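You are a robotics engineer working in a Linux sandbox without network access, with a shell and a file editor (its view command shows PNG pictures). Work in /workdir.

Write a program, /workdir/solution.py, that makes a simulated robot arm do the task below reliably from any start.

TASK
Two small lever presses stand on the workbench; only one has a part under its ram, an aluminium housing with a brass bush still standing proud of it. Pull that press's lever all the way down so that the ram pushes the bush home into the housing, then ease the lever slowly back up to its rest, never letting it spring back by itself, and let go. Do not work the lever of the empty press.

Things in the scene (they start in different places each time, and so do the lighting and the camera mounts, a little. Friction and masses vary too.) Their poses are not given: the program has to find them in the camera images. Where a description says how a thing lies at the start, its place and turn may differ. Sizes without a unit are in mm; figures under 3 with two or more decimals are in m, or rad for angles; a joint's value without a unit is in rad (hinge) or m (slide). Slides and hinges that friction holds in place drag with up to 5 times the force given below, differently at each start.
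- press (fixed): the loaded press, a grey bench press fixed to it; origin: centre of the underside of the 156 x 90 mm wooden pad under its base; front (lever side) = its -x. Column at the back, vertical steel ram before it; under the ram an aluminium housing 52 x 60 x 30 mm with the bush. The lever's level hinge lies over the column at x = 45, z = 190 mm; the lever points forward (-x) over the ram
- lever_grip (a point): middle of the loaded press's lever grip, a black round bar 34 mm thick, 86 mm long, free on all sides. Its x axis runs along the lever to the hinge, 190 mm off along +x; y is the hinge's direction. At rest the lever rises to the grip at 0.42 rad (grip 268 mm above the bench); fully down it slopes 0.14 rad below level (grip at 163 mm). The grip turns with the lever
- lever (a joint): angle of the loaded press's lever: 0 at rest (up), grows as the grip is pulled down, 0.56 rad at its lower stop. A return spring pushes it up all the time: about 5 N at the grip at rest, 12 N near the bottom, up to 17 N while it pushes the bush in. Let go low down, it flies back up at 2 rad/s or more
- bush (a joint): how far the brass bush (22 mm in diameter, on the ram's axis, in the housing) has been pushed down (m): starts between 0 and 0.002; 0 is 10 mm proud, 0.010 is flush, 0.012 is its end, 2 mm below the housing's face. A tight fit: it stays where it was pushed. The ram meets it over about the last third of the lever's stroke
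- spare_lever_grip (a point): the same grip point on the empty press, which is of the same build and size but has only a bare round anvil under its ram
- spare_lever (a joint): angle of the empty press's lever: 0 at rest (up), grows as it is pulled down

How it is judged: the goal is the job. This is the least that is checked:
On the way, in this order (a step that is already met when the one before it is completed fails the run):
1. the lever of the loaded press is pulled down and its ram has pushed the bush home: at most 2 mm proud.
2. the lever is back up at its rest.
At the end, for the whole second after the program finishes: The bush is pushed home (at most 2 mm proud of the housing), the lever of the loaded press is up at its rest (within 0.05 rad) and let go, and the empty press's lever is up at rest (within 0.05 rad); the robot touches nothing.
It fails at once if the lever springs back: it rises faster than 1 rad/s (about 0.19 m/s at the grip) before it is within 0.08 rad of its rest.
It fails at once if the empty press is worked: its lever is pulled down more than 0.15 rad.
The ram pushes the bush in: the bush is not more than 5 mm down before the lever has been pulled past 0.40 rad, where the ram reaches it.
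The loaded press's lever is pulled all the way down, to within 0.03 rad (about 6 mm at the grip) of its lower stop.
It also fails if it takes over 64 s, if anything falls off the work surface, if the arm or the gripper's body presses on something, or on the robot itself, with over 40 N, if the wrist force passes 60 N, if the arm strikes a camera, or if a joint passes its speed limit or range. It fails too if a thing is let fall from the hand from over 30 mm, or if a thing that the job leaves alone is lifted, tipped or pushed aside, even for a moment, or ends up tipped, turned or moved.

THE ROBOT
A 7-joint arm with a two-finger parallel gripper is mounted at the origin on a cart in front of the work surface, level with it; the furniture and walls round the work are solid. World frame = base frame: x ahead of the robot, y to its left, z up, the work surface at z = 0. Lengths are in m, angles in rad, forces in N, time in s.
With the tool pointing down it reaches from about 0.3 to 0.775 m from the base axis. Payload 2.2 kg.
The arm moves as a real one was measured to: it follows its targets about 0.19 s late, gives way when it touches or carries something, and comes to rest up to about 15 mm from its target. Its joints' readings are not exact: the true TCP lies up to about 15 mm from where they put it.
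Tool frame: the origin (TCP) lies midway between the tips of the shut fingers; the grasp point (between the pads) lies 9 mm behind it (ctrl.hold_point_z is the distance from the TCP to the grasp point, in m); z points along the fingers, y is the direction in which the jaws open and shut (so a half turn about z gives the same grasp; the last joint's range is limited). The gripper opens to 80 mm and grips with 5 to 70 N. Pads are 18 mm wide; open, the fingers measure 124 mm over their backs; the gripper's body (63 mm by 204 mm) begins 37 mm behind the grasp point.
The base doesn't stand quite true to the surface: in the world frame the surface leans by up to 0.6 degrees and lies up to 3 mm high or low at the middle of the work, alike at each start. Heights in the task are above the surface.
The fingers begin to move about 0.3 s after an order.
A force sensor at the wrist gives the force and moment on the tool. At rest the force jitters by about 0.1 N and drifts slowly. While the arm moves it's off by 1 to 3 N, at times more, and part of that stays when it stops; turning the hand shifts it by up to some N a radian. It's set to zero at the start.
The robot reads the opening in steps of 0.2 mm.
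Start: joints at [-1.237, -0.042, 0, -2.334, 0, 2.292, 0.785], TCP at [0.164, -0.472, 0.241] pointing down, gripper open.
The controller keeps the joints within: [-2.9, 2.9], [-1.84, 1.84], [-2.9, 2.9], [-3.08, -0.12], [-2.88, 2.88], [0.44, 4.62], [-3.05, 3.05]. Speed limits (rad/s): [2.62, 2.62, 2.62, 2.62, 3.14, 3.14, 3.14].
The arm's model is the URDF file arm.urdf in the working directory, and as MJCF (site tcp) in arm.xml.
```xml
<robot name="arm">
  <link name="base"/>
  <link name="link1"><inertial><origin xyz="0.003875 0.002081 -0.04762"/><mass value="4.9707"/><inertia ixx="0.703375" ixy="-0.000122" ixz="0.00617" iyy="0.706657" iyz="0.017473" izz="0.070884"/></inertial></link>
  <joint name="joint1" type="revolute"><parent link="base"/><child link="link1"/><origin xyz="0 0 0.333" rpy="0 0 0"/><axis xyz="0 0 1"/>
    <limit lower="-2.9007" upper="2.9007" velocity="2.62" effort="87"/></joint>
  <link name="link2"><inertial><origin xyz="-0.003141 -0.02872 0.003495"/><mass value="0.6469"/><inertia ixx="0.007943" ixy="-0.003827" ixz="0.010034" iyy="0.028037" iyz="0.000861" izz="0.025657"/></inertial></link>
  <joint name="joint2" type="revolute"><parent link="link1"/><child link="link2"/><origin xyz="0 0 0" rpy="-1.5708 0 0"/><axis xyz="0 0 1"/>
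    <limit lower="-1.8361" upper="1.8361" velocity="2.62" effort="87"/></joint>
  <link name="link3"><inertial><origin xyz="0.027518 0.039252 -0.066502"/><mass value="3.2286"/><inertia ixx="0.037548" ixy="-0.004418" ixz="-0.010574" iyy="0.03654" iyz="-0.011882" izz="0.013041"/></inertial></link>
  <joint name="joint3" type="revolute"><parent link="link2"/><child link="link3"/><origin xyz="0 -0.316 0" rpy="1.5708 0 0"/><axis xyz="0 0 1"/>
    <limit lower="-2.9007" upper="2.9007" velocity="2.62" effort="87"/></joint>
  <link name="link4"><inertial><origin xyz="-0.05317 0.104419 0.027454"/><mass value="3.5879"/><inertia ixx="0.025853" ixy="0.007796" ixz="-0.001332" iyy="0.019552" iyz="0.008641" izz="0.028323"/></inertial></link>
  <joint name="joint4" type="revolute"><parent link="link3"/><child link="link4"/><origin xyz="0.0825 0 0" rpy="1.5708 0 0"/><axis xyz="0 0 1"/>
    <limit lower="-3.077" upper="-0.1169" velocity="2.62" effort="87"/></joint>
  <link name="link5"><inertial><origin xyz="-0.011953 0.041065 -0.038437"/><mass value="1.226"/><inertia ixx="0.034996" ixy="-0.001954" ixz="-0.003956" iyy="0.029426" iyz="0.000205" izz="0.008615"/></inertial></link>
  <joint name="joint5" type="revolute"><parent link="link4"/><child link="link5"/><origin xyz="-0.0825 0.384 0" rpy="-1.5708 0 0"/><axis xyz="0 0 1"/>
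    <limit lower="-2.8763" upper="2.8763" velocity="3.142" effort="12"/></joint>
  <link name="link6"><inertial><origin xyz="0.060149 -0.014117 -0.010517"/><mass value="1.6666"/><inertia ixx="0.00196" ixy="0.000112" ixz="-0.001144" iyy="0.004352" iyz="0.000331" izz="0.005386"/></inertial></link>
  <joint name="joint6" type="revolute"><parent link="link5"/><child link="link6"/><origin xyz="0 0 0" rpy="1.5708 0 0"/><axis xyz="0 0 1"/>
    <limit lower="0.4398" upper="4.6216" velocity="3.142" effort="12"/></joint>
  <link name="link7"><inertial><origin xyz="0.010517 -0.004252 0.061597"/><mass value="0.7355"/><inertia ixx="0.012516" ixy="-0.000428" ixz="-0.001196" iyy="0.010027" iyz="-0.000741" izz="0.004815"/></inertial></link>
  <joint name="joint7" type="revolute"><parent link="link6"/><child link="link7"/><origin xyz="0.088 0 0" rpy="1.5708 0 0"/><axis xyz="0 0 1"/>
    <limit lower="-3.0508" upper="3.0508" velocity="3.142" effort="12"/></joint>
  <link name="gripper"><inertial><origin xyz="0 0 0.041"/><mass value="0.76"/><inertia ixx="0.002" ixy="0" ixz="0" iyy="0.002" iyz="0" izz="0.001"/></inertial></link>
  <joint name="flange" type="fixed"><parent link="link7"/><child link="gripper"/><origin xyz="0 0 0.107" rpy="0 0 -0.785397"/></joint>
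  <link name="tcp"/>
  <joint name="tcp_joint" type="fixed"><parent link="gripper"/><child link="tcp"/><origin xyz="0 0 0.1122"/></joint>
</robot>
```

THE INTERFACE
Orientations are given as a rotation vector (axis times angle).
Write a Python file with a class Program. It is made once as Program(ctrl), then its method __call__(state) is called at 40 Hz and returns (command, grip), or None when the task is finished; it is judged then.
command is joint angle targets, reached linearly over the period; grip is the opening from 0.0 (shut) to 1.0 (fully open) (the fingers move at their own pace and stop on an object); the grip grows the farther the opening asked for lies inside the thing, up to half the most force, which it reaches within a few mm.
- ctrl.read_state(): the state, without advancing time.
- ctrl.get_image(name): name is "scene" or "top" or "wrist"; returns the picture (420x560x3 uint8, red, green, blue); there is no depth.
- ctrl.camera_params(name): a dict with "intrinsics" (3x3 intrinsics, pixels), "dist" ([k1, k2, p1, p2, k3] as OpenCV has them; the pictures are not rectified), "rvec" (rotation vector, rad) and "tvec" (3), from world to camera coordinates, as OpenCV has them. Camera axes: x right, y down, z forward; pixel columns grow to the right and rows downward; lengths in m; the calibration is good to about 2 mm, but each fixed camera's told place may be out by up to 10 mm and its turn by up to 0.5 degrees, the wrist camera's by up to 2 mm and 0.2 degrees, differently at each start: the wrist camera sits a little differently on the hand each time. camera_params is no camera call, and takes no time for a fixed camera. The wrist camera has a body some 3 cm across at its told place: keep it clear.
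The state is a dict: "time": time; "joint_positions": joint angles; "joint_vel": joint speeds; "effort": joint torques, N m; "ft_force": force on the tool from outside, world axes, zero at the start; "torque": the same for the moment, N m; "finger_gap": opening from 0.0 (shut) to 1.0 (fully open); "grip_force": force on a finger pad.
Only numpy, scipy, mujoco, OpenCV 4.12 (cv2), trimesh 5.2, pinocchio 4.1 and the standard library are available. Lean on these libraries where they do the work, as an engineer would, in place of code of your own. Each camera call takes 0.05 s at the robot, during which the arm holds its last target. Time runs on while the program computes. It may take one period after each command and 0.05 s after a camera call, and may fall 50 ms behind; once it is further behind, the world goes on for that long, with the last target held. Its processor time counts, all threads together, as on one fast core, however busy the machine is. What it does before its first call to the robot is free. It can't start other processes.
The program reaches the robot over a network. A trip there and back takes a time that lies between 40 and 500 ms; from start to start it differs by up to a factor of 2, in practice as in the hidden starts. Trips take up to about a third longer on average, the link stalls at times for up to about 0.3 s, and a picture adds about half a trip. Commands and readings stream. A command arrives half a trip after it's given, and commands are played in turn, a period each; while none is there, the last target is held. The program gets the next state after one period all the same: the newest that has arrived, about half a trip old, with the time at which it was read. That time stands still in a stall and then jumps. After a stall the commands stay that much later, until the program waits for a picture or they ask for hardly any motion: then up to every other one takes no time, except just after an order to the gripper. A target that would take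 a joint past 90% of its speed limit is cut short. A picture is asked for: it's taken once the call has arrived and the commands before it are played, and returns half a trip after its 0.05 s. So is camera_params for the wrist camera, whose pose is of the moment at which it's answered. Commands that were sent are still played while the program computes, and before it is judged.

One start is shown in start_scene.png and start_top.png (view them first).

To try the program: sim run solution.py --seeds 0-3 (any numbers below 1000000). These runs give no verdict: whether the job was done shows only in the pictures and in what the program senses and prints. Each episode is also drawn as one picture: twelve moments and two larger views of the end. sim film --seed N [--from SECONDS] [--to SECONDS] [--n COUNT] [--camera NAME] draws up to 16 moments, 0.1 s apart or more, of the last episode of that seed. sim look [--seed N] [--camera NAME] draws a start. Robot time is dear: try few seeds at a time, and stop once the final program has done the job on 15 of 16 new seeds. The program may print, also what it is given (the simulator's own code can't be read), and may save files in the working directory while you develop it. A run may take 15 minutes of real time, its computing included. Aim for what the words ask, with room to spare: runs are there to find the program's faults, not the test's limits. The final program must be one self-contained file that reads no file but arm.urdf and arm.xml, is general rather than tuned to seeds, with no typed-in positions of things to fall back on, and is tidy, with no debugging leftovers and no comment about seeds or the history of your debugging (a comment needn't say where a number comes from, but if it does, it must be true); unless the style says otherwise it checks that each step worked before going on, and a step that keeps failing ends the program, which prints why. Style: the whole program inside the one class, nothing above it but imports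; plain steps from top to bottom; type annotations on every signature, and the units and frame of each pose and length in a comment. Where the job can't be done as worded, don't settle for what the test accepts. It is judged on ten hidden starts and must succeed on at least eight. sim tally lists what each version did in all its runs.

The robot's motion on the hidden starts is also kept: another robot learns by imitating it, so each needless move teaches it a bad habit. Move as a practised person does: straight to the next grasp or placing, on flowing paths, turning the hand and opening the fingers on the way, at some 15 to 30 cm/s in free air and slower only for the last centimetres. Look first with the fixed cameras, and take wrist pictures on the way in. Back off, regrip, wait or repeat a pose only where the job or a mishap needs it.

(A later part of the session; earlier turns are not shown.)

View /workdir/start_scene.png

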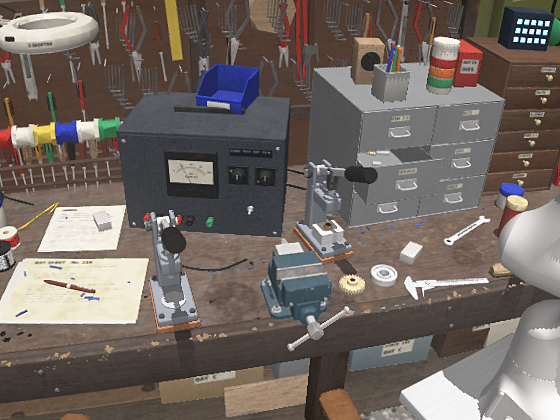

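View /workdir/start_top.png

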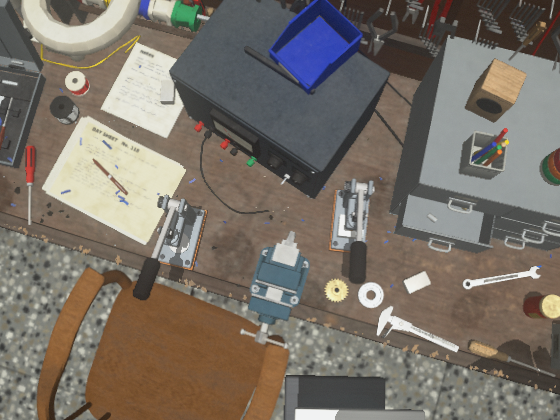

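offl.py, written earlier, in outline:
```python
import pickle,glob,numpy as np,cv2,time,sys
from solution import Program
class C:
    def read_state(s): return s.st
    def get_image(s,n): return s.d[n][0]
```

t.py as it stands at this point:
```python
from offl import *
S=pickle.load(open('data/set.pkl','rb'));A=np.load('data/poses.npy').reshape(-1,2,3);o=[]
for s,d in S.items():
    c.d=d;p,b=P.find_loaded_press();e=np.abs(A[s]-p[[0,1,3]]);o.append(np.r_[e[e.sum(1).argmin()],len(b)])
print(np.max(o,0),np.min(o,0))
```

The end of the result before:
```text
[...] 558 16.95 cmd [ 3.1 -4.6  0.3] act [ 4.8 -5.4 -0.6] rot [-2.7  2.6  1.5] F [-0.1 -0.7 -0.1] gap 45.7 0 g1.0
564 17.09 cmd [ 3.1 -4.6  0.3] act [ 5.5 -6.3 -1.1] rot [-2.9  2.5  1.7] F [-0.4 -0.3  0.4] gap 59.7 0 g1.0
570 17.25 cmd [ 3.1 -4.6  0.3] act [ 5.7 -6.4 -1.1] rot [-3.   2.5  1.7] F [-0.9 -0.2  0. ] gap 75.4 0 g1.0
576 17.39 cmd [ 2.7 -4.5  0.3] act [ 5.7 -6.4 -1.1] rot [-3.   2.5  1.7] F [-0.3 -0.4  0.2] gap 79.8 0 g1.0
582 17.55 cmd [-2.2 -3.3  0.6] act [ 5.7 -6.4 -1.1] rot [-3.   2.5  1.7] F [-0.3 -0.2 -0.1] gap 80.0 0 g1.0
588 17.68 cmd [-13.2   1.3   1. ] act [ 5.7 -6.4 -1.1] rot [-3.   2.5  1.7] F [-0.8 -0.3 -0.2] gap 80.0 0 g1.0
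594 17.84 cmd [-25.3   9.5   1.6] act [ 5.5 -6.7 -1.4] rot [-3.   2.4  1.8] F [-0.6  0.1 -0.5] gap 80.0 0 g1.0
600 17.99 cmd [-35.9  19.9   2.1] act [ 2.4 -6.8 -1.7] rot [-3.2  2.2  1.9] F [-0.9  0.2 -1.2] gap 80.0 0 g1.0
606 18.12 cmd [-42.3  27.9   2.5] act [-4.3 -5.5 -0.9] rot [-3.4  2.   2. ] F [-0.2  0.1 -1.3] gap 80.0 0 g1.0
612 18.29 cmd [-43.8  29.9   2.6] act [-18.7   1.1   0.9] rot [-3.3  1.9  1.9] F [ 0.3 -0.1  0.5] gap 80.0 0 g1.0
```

```bash
cd /workdir; cat > t.py <<'E'
from offl import *
T=[];U=[]
for f in sorted(glob.glob('data/run_*')):
    d=pickle.load(open(f,'rb'));T.append(np.hstack([cv2.resize(i,None,fx=.75,fy=.75) for n,i,s in d['pics'] if n=='wrist']))
    w,place,b=d['extra'];u,v=b.mean(0).astype(int)
    for n,i,s in d['pics']:
        if n=='scene':
            c.d={'scene':(i,d['par']['scene'])};im,pr=P.fixed_view('scene');bb=P.brass_pixels(im,pr,place);print(len(bb),bb.mean(0),np.percentile(bb[:,1],10))
            U.append(cv2.resize(im[v-21:v+21,u-21:u+21],None,fx=10,fy=10,interpolation=cv2.INTER_CUBIC))
cv2.imwrite('/tmp/a.png',np.vstack(T+[np.hstack(U)])[...,::-1])
E
python t.py
```

View /tmp/a.png

View /workdir/pics/film_17_1.png

```text
44 [340.5682 235.5455] 233.0
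12 [342.0833 236.4167] 235.0
43 [194.2093 276.6512] 274.2
5 [191.  278.2] 277.4
```

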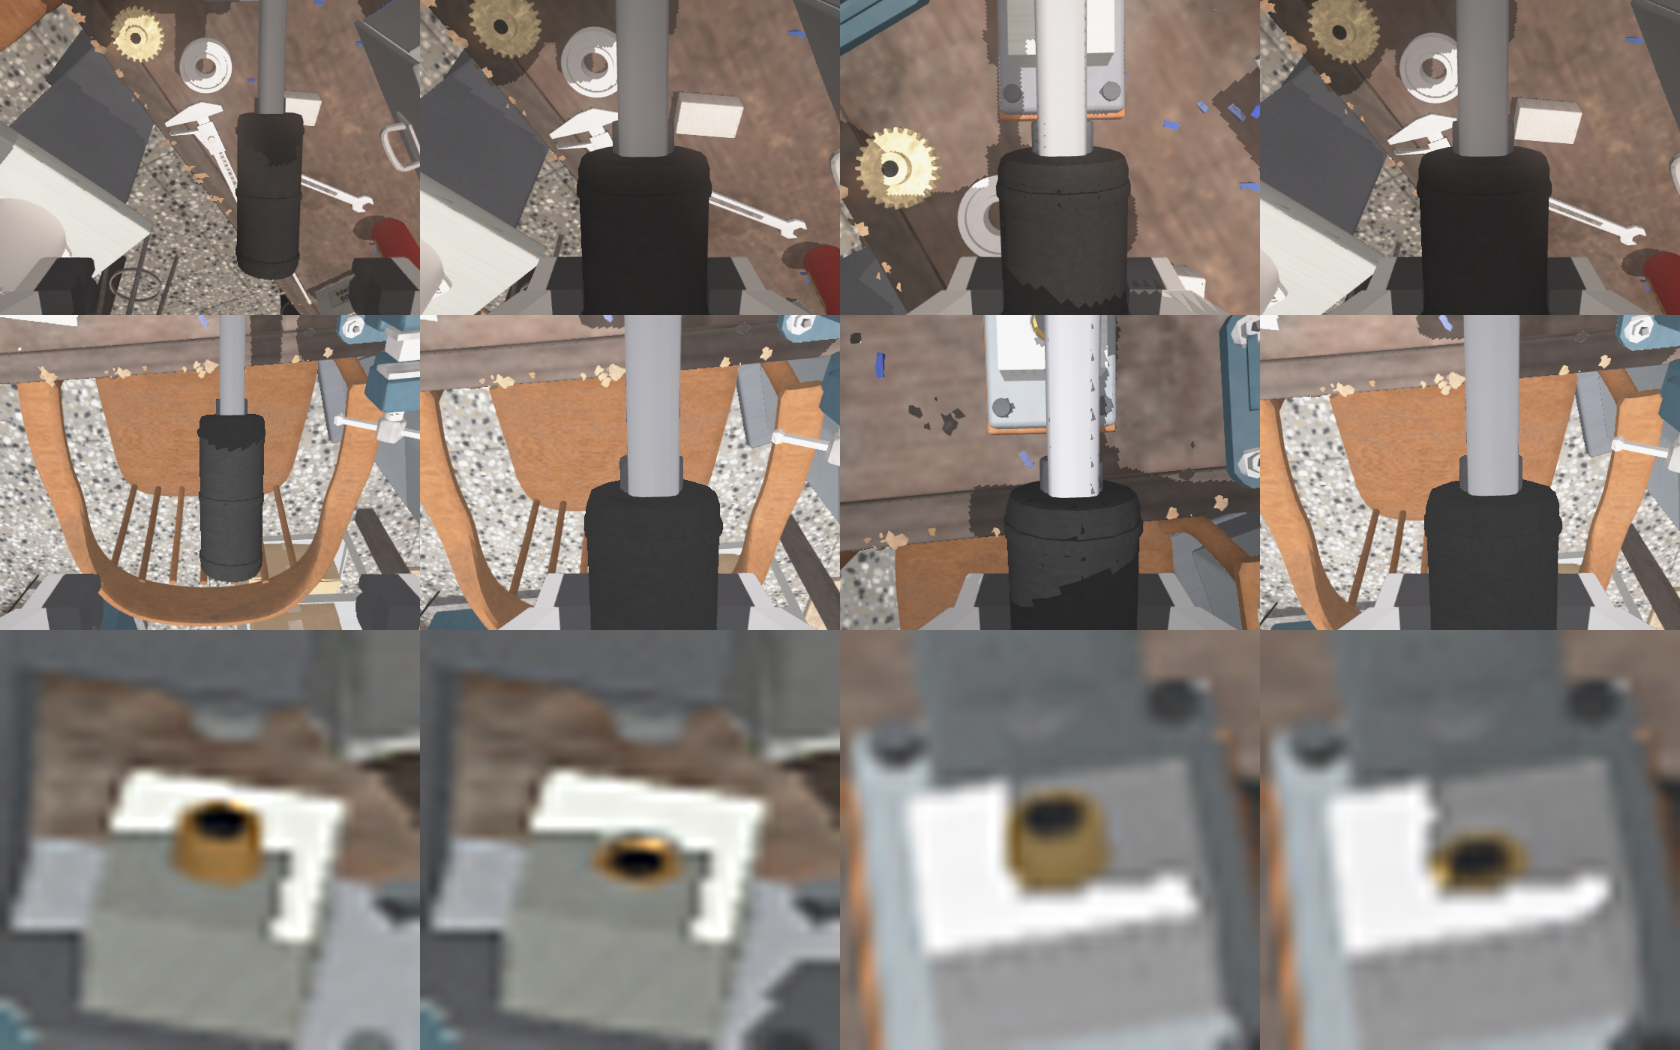

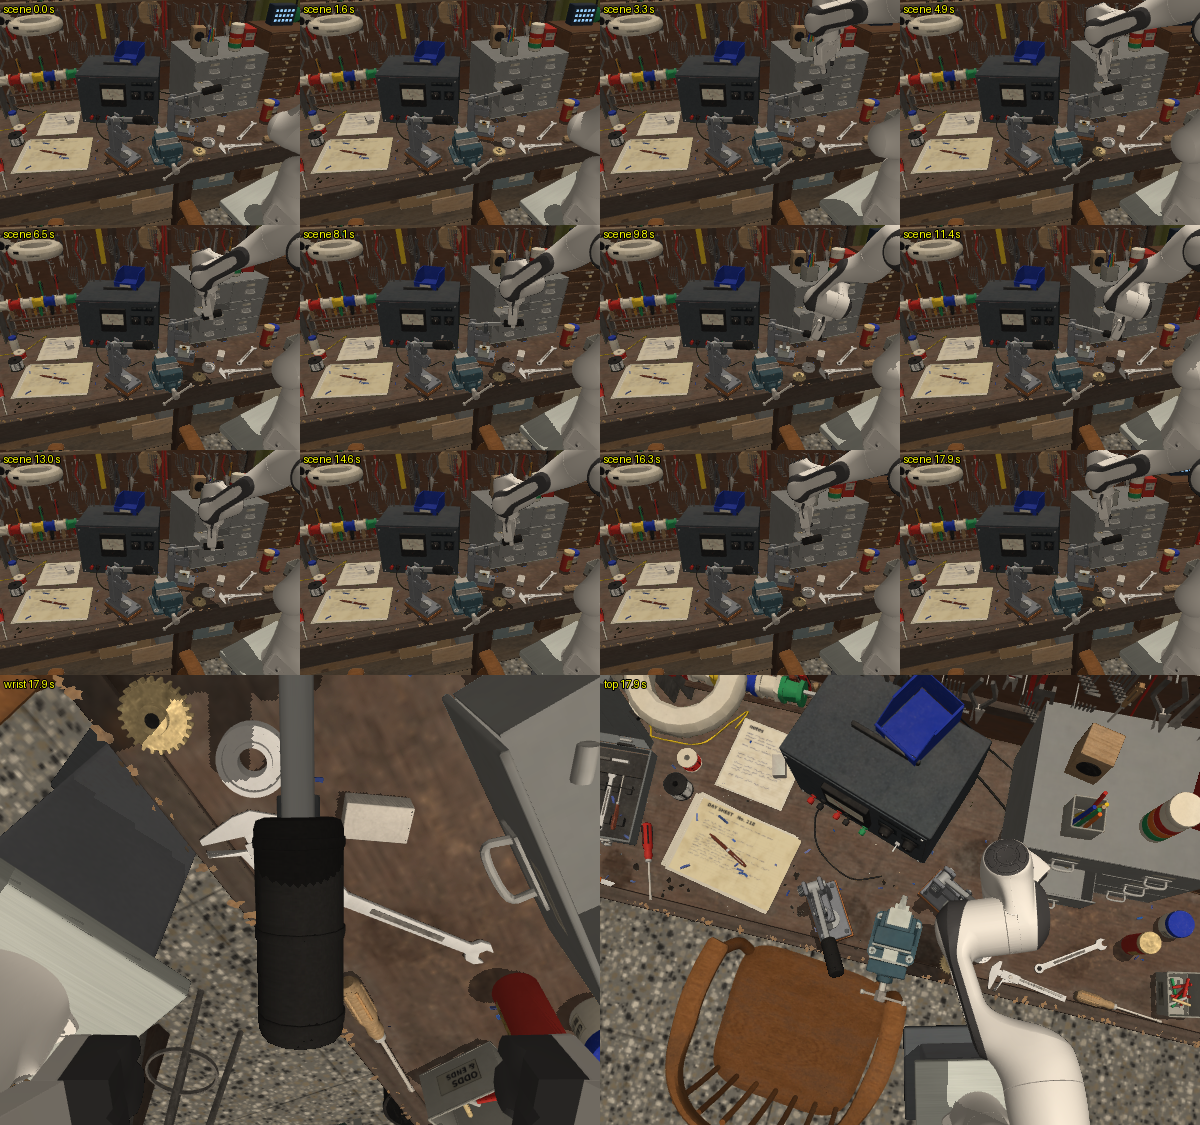

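```bash
cd /workdir; cat > t.py <<'E'
from offl import *
S=pickle.load(open('data/set.pkl','rb'));c.d=S[4]
a,Pa=P.fixed_view('top');b,Pb=P.fixed_view('scene')
cv2.imwrite('/tmp/a.png',np.hstack([cv2.resize(a[100:340,260:560],None,fx=3,fy=3),cv2.resize(b[40:280,260:560],None,fx=3,fy=3)])[...,::-1])
E
python t.py
```

View /tmp/a.png

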